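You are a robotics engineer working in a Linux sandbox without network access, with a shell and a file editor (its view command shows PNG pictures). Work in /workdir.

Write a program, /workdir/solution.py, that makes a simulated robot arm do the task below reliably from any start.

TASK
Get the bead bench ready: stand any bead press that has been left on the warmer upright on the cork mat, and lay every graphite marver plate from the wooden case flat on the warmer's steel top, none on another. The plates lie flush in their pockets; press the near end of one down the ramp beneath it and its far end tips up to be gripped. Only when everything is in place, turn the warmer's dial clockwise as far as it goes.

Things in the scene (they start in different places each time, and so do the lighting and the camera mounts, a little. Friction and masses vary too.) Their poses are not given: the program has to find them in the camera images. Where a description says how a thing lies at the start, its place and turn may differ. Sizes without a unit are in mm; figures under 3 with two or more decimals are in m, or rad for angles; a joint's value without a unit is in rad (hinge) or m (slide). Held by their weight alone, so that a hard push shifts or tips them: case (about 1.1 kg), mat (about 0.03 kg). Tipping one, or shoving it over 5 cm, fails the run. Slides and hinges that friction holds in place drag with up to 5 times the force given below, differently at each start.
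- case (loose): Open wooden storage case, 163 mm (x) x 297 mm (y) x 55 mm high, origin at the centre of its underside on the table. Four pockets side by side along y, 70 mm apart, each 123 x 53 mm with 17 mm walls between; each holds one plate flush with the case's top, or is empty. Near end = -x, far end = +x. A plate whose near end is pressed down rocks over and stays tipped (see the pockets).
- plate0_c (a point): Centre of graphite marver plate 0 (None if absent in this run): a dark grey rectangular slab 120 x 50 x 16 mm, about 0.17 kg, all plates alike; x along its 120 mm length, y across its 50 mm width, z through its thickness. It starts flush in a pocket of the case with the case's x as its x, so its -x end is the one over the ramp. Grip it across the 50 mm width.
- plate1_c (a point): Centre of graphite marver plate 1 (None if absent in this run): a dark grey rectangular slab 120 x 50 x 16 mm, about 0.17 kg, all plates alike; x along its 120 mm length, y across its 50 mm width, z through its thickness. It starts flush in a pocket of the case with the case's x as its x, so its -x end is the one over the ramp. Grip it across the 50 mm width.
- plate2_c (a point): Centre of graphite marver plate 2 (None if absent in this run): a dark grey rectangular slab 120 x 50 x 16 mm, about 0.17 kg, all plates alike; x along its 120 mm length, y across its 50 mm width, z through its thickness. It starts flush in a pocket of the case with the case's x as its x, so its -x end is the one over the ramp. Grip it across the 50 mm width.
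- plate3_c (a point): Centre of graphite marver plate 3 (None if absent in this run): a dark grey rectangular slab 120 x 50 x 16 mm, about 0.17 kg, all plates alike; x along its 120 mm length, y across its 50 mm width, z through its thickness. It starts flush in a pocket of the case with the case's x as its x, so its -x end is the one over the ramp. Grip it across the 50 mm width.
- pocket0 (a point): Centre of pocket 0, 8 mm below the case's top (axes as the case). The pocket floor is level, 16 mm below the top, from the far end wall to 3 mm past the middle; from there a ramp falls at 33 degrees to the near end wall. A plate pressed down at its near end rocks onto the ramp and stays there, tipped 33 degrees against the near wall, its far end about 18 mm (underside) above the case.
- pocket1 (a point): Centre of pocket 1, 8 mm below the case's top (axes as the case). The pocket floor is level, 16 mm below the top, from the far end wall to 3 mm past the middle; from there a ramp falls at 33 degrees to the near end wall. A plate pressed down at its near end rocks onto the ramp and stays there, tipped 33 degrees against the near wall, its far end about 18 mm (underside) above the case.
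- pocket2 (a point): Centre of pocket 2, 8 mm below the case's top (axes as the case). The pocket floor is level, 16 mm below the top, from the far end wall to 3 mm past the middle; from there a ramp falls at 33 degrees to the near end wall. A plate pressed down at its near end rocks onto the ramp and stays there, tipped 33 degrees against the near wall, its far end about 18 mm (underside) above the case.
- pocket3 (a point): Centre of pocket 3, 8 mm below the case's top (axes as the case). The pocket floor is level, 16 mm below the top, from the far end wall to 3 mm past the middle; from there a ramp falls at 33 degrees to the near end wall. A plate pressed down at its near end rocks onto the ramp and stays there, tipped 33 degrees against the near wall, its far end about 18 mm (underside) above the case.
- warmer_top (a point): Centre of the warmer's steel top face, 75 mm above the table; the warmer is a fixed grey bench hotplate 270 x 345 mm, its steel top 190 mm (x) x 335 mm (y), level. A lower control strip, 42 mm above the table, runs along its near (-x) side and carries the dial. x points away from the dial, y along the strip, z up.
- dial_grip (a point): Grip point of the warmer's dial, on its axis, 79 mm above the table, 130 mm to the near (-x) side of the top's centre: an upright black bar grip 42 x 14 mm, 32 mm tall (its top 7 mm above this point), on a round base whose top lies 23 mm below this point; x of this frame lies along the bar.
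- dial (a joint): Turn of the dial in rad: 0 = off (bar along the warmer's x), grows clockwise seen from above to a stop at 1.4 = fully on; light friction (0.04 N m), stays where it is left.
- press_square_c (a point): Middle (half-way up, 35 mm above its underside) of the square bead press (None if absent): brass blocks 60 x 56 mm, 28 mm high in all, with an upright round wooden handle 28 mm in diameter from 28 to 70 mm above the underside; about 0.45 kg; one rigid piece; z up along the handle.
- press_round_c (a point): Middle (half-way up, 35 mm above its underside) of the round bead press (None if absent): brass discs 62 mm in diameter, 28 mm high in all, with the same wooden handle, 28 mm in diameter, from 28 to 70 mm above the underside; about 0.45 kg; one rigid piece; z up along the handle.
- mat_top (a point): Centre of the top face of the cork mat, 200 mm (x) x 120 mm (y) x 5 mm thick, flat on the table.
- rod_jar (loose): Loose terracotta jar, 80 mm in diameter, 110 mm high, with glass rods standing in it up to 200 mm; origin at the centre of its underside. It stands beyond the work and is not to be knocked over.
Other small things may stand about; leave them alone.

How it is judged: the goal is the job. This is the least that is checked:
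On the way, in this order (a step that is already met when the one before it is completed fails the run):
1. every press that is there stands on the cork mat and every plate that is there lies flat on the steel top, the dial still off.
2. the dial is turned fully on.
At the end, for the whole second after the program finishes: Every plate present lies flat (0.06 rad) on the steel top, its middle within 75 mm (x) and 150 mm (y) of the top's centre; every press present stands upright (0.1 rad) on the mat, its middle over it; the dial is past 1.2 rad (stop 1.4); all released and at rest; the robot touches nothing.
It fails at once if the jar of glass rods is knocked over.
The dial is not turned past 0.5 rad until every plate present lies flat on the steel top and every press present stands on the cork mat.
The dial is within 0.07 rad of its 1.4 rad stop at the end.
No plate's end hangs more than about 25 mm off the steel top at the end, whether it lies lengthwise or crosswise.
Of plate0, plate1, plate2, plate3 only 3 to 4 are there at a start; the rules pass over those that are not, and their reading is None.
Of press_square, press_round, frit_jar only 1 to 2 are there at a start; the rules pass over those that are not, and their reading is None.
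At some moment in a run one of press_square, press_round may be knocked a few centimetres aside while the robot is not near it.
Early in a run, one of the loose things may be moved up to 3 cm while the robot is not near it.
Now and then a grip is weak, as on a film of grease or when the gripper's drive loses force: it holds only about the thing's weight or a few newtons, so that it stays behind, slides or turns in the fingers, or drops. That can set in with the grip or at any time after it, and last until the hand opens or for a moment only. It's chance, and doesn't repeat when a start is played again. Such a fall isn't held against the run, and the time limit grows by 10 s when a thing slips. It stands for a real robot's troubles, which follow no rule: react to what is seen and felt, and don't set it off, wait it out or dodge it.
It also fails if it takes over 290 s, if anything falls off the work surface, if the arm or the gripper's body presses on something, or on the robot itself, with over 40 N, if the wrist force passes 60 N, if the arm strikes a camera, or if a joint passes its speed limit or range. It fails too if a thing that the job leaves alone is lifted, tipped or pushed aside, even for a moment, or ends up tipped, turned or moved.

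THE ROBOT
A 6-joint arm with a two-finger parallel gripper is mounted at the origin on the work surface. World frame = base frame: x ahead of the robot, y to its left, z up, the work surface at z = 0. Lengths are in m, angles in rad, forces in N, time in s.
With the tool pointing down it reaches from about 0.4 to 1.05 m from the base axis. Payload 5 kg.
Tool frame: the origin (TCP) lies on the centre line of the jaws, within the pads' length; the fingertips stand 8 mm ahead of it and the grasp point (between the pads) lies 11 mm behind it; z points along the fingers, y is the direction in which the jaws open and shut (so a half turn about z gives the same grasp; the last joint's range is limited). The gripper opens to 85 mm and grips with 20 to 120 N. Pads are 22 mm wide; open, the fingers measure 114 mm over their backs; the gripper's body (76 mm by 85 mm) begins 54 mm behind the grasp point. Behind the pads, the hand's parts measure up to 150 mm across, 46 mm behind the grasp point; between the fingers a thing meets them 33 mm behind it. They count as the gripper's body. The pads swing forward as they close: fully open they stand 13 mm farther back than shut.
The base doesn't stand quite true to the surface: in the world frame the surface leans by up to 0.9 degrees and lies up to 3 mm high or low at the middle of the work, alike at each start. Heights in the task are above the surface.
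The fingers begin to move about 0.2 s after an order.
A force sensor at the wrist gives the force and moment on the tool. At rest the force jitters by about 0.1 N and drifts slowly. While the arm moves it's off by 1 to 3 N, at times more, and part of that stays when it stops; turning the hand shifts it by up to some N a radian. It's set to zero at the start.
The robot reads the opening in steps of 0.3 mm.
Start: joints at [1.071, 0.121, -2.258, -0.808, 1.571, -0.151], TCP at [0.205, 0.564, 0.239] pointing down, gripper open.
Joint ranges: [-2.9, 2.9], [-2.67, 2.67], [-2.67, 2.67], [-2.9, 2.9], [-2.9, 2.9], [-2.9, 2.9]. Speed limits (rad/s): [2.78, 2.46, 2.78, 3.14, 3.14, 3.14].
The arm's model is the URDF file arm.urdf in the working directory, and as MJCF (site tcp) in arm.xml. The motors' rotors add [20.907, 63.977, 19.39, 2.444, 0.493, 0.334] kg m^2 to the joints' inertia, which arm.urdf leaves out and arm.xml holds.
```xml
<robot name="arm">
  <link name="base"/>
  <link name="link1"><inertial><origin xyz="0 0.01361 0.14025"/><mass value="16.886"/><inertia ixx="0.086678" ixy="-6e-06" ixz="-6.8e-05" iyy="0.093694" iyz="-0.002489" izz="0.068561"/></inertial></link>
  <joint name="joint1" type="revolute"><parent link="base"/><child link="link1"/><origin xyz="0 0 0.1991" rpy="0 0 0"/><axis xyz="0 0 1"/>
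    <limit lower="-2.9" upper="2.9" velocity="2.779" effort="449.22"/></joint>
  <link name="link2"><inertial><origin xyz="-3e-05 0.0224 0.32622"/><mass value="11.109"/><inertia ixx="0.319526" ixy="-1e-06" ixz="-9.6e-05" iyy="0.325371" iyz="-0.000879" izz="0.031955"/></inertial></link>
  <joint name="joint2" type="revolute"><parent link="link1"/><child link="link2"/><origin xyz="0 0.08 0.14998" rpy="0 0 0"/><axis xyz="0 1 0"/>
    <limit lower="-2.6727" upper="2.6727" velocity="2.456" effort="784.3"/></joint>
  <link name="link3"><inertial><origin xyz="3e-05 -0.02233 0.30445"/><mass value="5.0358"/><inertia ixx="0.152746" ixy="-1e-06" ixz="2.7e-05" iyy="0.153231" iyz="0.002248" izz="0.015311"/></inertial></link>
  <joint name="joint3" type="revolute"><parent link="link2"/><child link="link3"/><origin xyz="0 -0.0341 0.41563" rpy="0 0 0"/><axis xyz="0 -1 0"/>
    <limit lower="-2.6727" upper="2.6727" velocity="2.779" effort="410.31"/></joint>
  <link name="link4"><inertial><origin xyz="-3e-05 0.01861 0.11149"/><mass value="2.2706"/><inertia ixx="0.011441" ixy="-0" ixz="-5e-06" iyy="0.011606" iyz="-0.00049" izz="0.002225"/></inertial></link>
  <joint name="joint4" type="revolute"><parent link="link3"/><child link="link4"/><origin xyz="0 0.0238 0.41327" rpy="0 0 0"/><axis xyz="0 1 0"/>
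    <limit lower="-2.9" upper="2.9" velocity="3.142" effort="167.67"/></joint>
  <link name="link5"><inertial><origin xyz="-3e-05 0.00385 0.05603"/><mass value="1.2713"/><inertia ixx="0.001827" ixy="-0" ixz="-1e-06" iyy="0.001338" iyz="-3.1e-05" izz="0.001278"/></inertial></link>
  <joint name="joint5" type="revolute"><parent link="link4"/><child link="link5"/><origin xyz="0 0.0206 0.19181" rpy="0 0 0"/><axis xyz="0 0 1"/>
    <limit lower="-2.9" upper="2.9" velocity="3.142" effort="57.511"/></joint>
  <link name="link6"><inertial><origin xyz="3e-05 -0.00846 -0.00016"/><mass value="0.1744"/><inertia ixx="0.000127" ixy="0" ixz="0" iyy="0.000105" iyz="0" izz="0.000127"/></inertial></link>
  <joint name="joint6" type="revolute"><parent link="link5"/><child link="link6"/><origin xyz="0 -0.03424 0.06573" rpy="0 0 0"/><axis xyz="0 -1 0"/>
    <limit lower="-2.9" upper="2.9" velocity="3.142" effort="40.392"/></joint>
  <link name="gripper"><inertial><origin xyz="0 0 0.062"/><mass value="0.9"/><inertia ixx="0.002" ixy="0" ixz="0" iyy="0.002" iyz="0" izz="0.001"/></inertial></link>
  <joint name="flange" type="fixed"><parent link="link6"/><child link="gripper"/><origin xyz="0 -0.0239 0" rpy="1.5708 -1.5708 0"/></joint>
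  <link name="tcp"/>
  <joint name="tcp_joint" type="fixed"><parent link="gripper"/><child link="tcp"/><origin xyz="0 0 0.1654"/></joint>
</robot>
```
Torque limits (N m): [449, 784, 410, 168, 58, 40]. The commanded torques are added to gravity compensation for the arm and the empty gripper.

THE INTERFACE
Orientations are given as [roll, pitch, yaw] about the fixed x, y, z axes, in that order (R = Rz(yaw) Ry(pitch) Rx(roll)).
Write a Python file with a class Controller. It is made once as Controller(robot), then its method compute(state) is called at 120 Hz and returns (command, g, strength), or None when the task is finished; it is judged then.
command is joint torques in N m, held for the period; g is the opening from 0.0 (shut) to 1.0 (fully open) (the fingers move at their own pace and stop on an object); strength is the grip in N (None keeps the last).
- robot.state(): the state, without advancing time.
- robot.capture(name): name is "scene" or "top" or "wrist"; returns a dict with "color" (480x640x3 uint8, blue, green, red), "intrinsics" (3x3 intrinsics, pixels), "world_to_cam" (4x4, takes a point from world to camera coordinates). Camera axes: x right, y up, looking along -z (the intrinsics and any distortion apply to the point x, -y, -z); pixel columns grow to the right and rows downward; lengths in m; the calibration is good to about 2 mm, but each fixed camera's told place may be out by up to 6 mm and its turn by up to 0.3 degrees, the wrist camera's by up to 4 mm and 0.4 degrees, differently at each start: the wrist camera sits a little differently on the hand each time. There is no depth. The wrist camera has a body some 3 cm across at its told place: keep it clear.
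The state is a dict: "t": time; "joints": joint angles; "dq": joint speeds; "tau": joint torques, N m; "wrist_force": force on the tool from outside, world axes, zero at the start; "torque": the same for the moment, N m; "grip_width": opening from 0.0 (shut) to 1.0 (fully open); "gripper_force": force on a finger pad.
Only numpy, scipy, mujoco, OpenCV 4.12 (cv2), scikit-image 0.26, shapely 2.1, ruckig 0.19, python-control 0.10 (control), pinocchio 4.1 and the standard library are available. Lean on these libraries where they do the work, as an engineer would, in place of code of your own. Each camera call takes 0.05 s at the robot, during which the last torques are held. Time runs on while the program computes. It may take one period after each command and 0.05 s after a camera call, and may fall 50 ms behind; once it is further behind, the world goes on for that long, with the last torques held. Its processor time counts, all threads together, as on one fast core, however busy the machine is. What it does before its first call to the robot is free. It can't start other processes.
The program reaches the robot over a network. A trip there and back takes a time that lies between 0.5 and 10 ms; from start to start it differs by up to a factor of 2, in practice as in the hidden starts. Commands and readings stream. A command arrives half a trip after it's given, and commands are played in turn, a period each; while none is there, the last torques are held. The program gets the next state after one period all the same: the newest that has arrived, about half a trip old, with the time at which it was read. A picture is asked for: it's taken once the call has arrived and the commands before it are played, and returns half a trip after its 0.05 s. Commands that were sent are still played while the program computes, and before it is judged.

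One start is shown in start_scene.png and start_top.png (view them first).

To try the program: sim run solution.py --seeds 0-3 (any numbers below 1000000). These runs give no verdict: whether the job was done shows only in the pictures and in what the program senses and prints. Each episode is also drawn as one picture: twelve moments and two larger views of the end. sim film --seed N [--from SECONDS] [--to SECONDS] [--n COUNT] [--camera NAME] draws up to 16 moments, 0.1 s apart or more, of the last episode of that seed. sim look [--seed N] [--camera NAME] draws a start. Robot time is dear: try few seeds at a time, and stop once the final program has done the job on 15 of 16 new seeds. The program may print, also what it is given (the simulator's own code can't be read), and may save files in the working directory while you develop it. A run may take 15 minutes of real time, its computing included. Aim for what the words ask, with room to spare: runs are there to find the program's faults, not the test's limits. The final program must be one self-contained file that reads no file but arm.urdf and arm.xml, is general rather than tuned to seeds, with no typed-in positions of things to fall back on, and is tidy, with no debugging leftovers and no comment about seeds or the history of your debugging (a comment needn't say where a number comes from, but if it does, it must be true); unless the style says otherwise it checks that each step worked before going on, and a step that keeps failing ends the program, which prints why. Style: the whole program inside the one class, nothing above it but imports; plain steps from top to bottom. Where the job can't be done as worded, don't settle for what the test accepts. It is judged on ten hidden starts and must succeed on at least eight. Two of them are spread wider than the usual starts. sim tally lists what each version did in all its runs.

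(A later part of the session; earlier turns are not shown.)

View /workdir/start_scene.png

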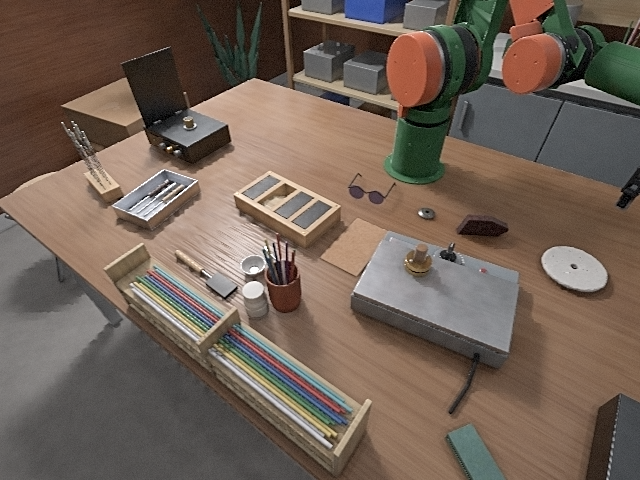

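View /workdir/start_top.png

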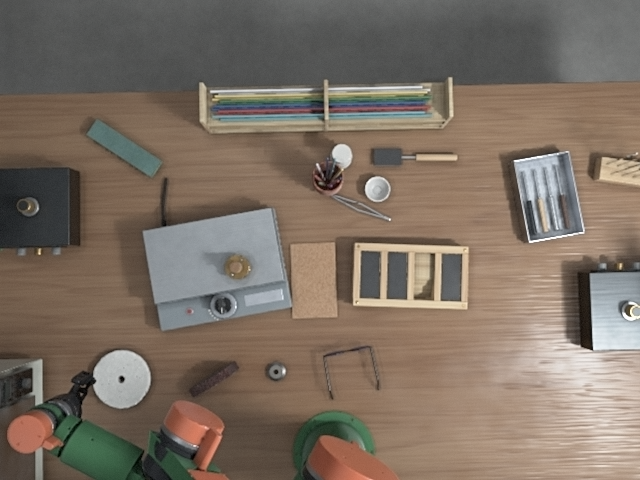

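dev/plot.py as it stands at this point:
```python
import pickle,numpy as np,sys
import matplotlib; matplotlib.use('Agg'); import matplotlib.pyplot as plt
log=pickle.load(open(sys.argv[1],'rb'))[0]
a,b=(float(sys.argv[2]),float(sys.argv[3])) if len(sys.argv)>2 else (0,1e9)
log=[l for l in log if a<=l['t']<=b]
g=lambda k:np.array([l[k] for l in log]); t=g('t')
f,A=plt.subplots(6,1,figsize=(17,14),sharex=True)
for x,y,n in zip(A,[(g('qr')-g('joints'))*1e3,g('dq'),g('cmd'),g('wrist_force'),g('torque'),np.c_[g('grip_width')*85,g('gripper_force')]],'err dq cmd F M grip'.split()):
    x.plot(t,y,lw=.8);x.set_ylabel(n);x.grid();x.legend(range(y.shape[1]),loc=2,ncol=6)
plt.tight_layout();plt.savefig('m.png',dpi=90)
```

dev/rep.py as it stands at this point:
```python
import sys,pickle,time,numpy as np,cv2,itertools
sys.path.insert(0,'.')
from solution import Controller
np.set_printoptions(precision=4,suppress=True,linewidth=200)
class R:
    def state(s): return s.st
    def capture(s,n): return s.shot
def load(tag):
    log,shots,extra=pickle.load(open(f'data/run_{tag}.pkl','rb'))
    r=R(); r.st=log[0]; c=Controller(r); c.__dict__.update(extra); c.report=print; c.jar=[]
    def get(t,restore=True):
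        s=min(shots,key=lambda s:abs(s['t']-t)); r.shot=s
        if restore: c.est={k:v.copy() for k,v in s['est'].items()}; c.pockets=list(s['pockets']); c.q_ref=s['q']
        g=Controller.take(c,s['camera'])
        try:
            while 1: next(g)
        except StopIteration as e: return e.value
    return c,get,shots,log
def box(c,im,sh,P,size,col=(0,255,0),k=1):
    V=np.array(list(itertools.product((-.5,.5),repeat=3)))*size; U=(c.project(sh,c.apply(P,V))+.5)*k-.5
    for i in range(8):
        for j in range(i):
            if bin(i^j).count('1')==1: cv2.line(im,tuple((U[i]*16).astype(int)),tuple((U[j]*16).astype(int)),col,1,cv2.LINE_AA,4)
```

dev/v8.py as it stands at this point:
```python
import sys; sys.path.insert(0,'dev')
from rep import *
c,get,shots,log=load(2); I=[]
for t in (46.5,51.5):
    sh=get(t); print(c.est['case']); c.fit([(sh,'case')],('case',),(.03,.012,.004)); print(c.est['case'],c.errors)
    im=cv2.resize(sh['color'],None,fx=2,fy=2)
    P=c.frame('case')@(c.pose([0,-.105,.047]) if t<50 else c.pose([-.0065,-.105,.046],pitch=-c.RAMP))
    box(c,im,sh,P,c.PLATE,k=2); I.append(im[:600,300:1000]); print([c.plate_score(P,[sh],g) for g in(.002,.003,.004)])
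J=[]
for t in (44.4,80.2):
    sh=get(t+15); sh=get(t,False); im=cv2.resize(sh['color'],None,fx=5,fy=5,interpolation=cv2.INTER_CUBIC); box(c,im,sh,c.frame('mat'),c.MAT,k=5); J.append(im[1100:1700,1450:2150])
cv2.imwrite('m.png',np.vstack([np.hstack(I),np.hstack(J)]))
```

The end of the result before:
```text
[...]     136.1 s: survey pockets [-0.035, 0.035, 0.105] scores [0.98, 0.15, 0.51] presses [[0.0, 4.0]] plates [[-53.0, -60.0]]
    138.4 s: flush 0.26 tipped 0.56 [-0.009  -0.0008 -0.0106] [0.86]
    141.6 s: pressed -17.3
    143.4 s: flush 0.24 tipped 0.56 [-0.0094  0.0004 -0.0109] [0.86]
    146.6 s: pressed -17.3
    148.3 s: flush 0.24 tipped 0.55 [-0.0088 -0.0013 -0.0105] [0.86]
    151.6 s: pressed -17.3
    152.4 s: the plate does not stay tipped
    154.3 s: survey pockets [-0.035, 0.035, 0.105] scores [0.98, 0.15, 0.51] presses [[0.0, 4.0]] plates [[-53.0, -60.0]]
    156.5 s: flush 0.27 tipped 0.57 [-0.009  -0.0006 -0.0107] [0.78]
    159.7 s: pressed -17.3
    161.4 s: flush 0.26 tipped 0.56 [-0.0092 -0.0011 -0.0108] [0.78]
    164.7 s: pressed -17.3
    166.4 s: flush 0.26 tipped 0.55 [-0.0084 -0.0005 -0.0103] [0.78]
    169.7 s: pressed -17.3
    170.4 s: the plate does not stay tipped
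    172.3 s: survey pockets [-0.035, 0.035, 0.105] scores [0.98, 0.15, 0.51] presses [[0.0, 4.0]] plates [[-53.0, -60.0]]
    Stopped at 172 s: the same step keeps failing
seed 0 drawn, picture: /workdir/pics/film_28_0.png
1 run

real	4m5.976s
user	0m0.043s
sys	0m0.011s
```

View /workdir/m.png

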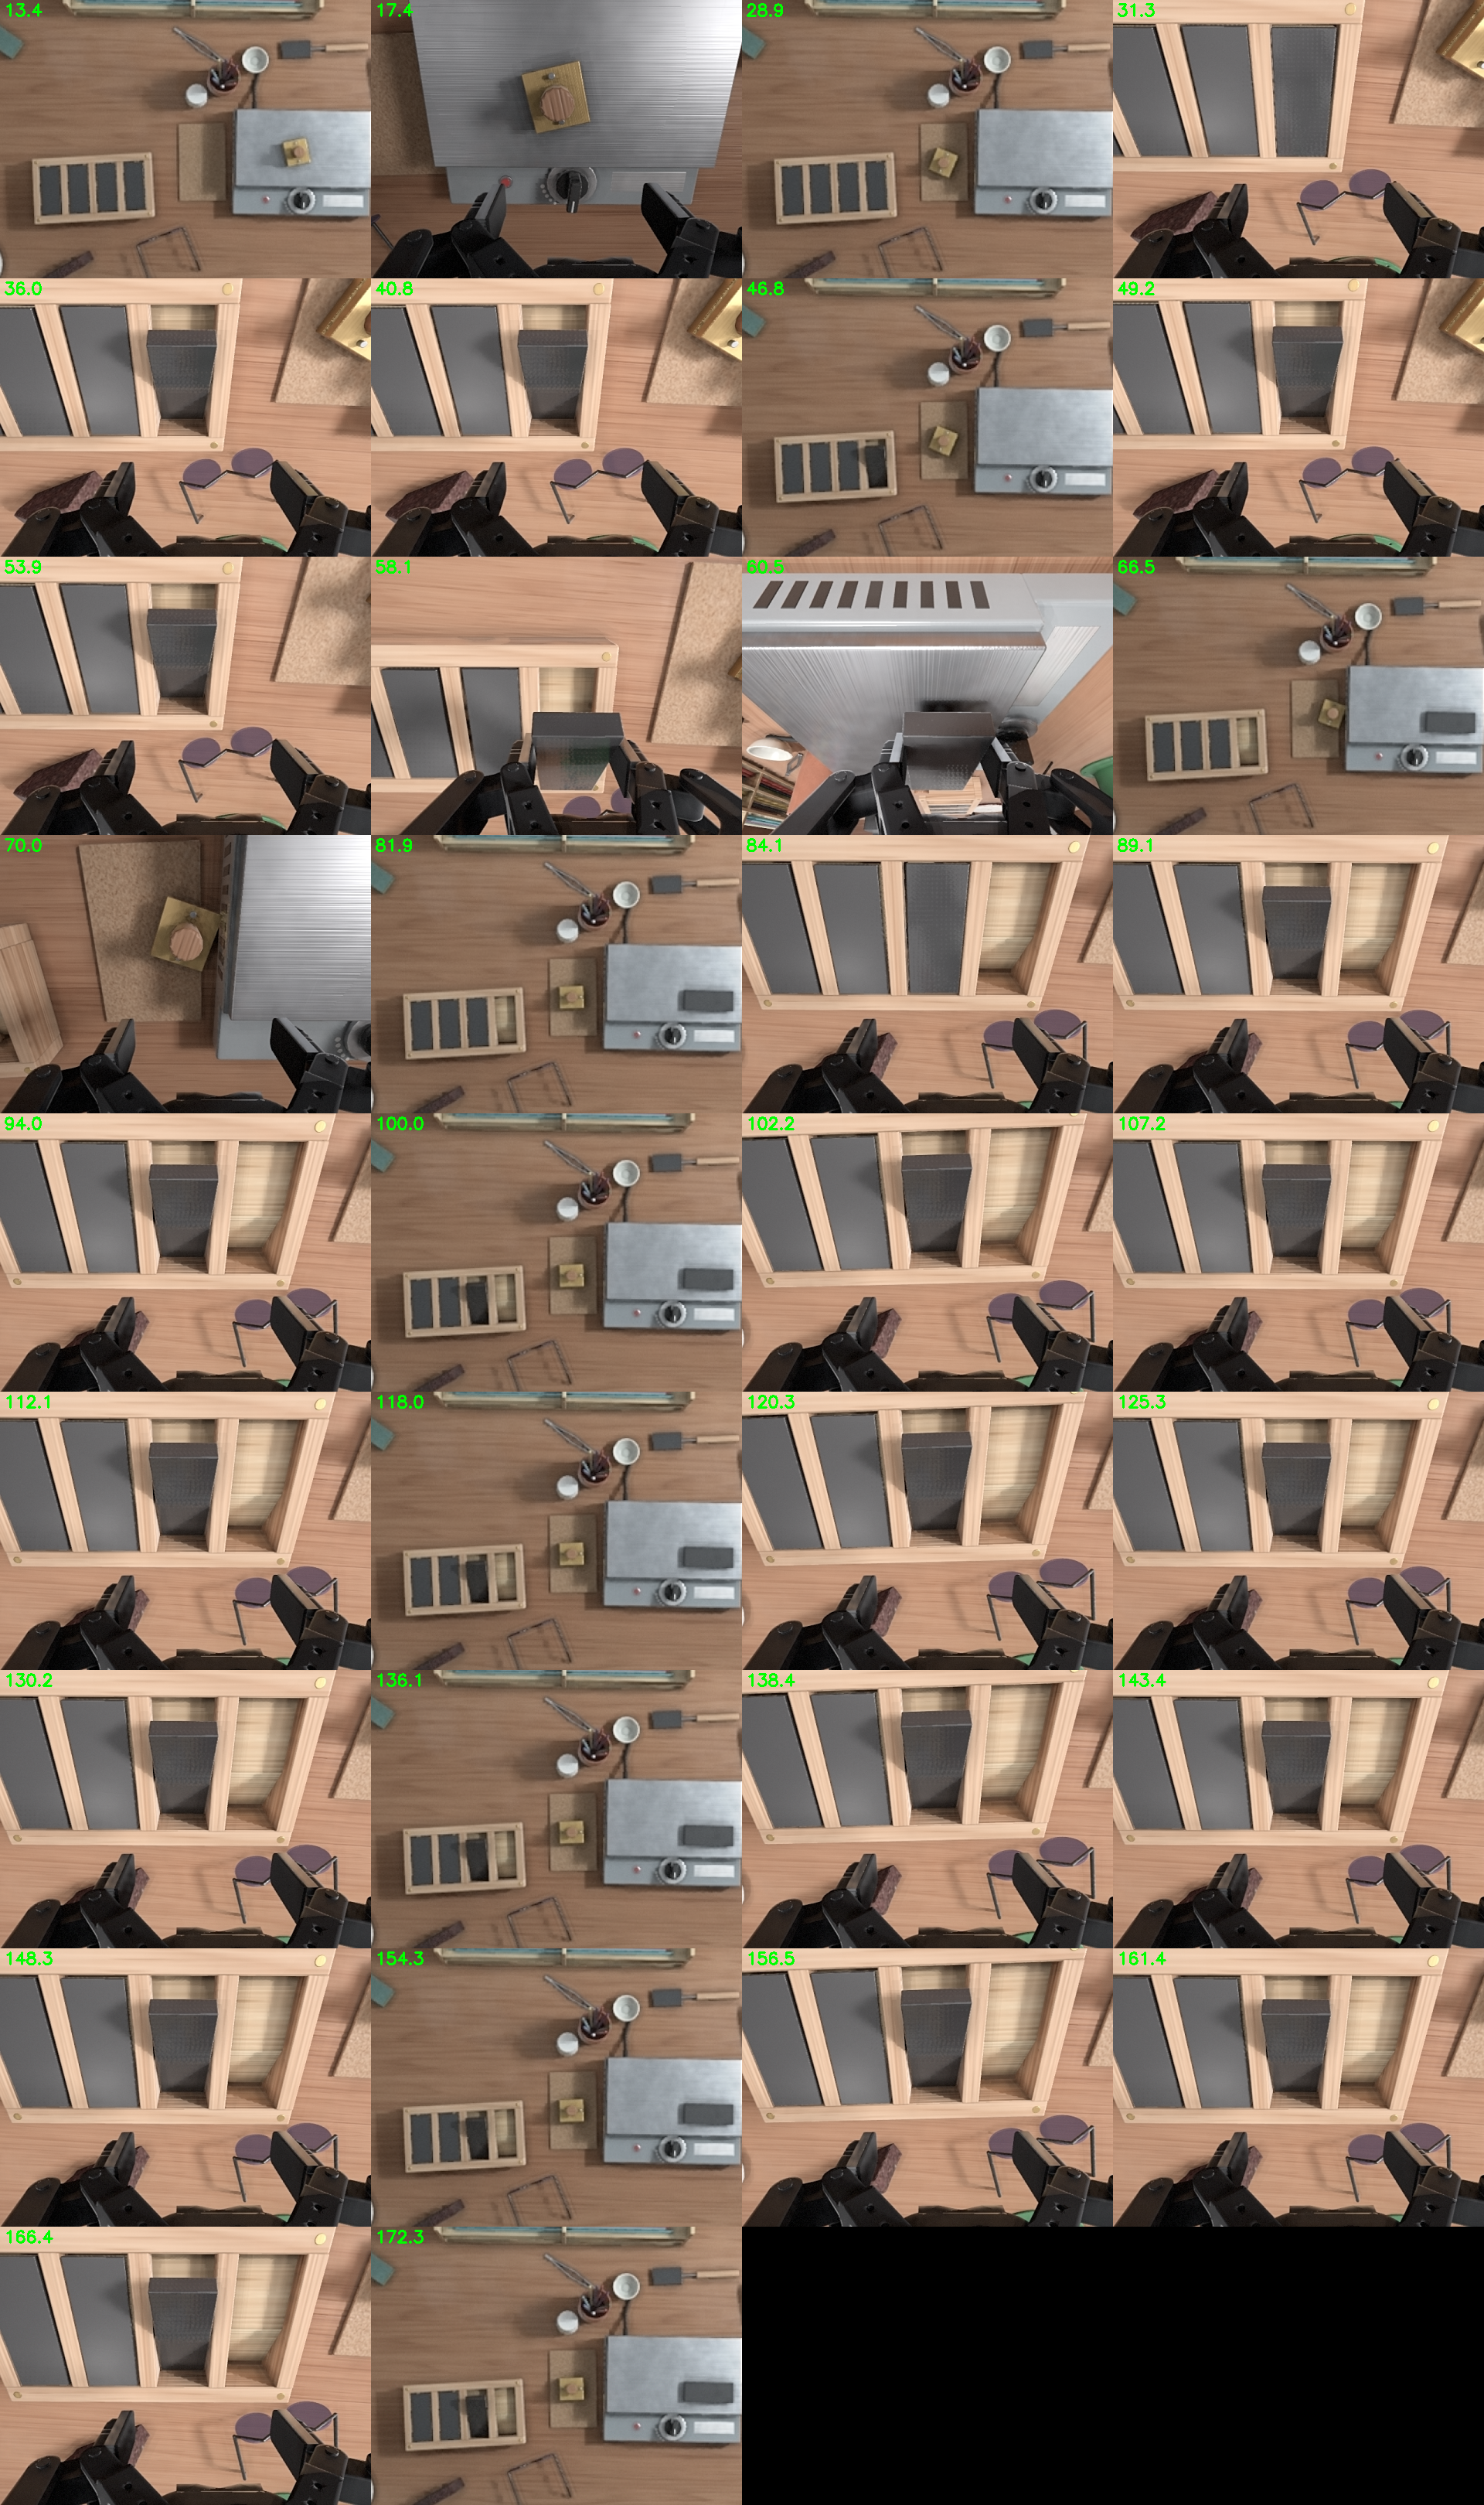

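```bash
cd /workdir; ls data | grep run; python dev/plot.py data/run_0.pkl 54 64; cp m.png m2.png
cat > dev/v8.py <<'E'
import sys; sys.path.insert(0,'dev')
from rep import *
c,get,shots,log=load(0); I=[]
for t,y in ((53.9,-.105),(89.1,-.035)):
    sh=get(t); im=cv2.resize(sh['color'],None,fx=2,fy=2)
    s,P=c.locate_plate(c.frame('case')@c.pose([-.008,y,.045],pitch=-c.RAMP),(.005,.002,0,0,.03,0),[sh],8)
    box(c,im,sh,P,c.PLATE,k=2); I.append(im[:600,350:900])
    I.append(cv2.resize(cv2.cvtColor(np.clip((sh['channels'][...,1]+.1)/.6*255,0,255).astype(np.uint8),cv2.COLOR_GRAY2BGR),None,fx=2,fy=2)[:600,350:900])
    print(c.wood,s,sh['channels'][110:230:15,315])
J=[]
for t in (58.1,60.5):
    sh=get(t); im=cv2.resize(sh['color'],None,fx=2,fy=2); H=c.fk(sh['q']); print(H)
    for l in (.576+.3,):
        box(c,im,sh,H@np.linalg.inv(c.plate_holds(.032,l)),c.PLATE,k=2)
    J.append(im[360:,400:950])
sh=get(66.5); im=cv2.resize(sh['color'],None,fx=4,fy=4); box(c,im,sh,c.frame('warmer')@c.pose([-.042,-.076,.083],yaw=np.pi/2),c.PLATE,k=4);box(c,im,sh,c.frame('warmer')@c.pose([-.053,-.060,.083],yaw=np.pi/2),c.PLATE,(0,0,255),k=4);box(c,im,sh,c.frame('warmer')@c.pose([0,0,.075]),c.STEEL*[1,1,0],k=4)
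J.append(im[800:1400,1100:2200])
cv2.imwrite('m.png',np.vstack([np.hstack(I),np.hstack(J)]))
E
python dev/v8.py
```

View /workdir/m.png

View /workdir/m2.png

```text
run_0.pkl
run_2.pkl
[4.753  0.4194 0.0065] 0.6051775614168415 [[ 4.4303  0.1012 -0.0338]
 [ 4.5204  0.0757 -0.0008]
 [ 4.4222  0.05   -0.0083]
 [ 4.4964  0.0534 -0.0052]
 [ 4.4734  0.0244 -0.011 ]
 [ 4.504   0.03   -0.0128]
 [ 4.5067  0.1172 -0.0162]
 [ 4.4997  0.1229 -0.0188]]
[4.753  0.4194 0.0065] 0.5475397507121509 [[ 4.4355  0.0995 -0.0284]
 [ 4.4313  0.0865 -0.0044]
 [ 4.4614  0.048  -0.0085]
 [ 4.4337  0.0244 -0.0155]
 [ 4.5361  0.022  -0.0118]
 [ 4.5021  0.0093 -0.012 ]
 [ 4.5525  0.0936 -0.0156]
 [ 4.4975  0.1051 -0.0129]]
[[ 0.9933  0.0765 -0.0865  0.4432]
 [ 0.0762 -0.9971 -0.0066  0.1427]
 [-0.0868 -0.     -0.9962  0.1286]
 [ 0.      0.      0.      1.    ]]
[[-0.0008 -1.      0.0006  0.4738]
 [-0.7801  0.001   0.6256 -0.39  ]
 [-0.6256 -0.     -0.7801  0.1173]
 [ 0.      0.      0.      1.    ]]
```

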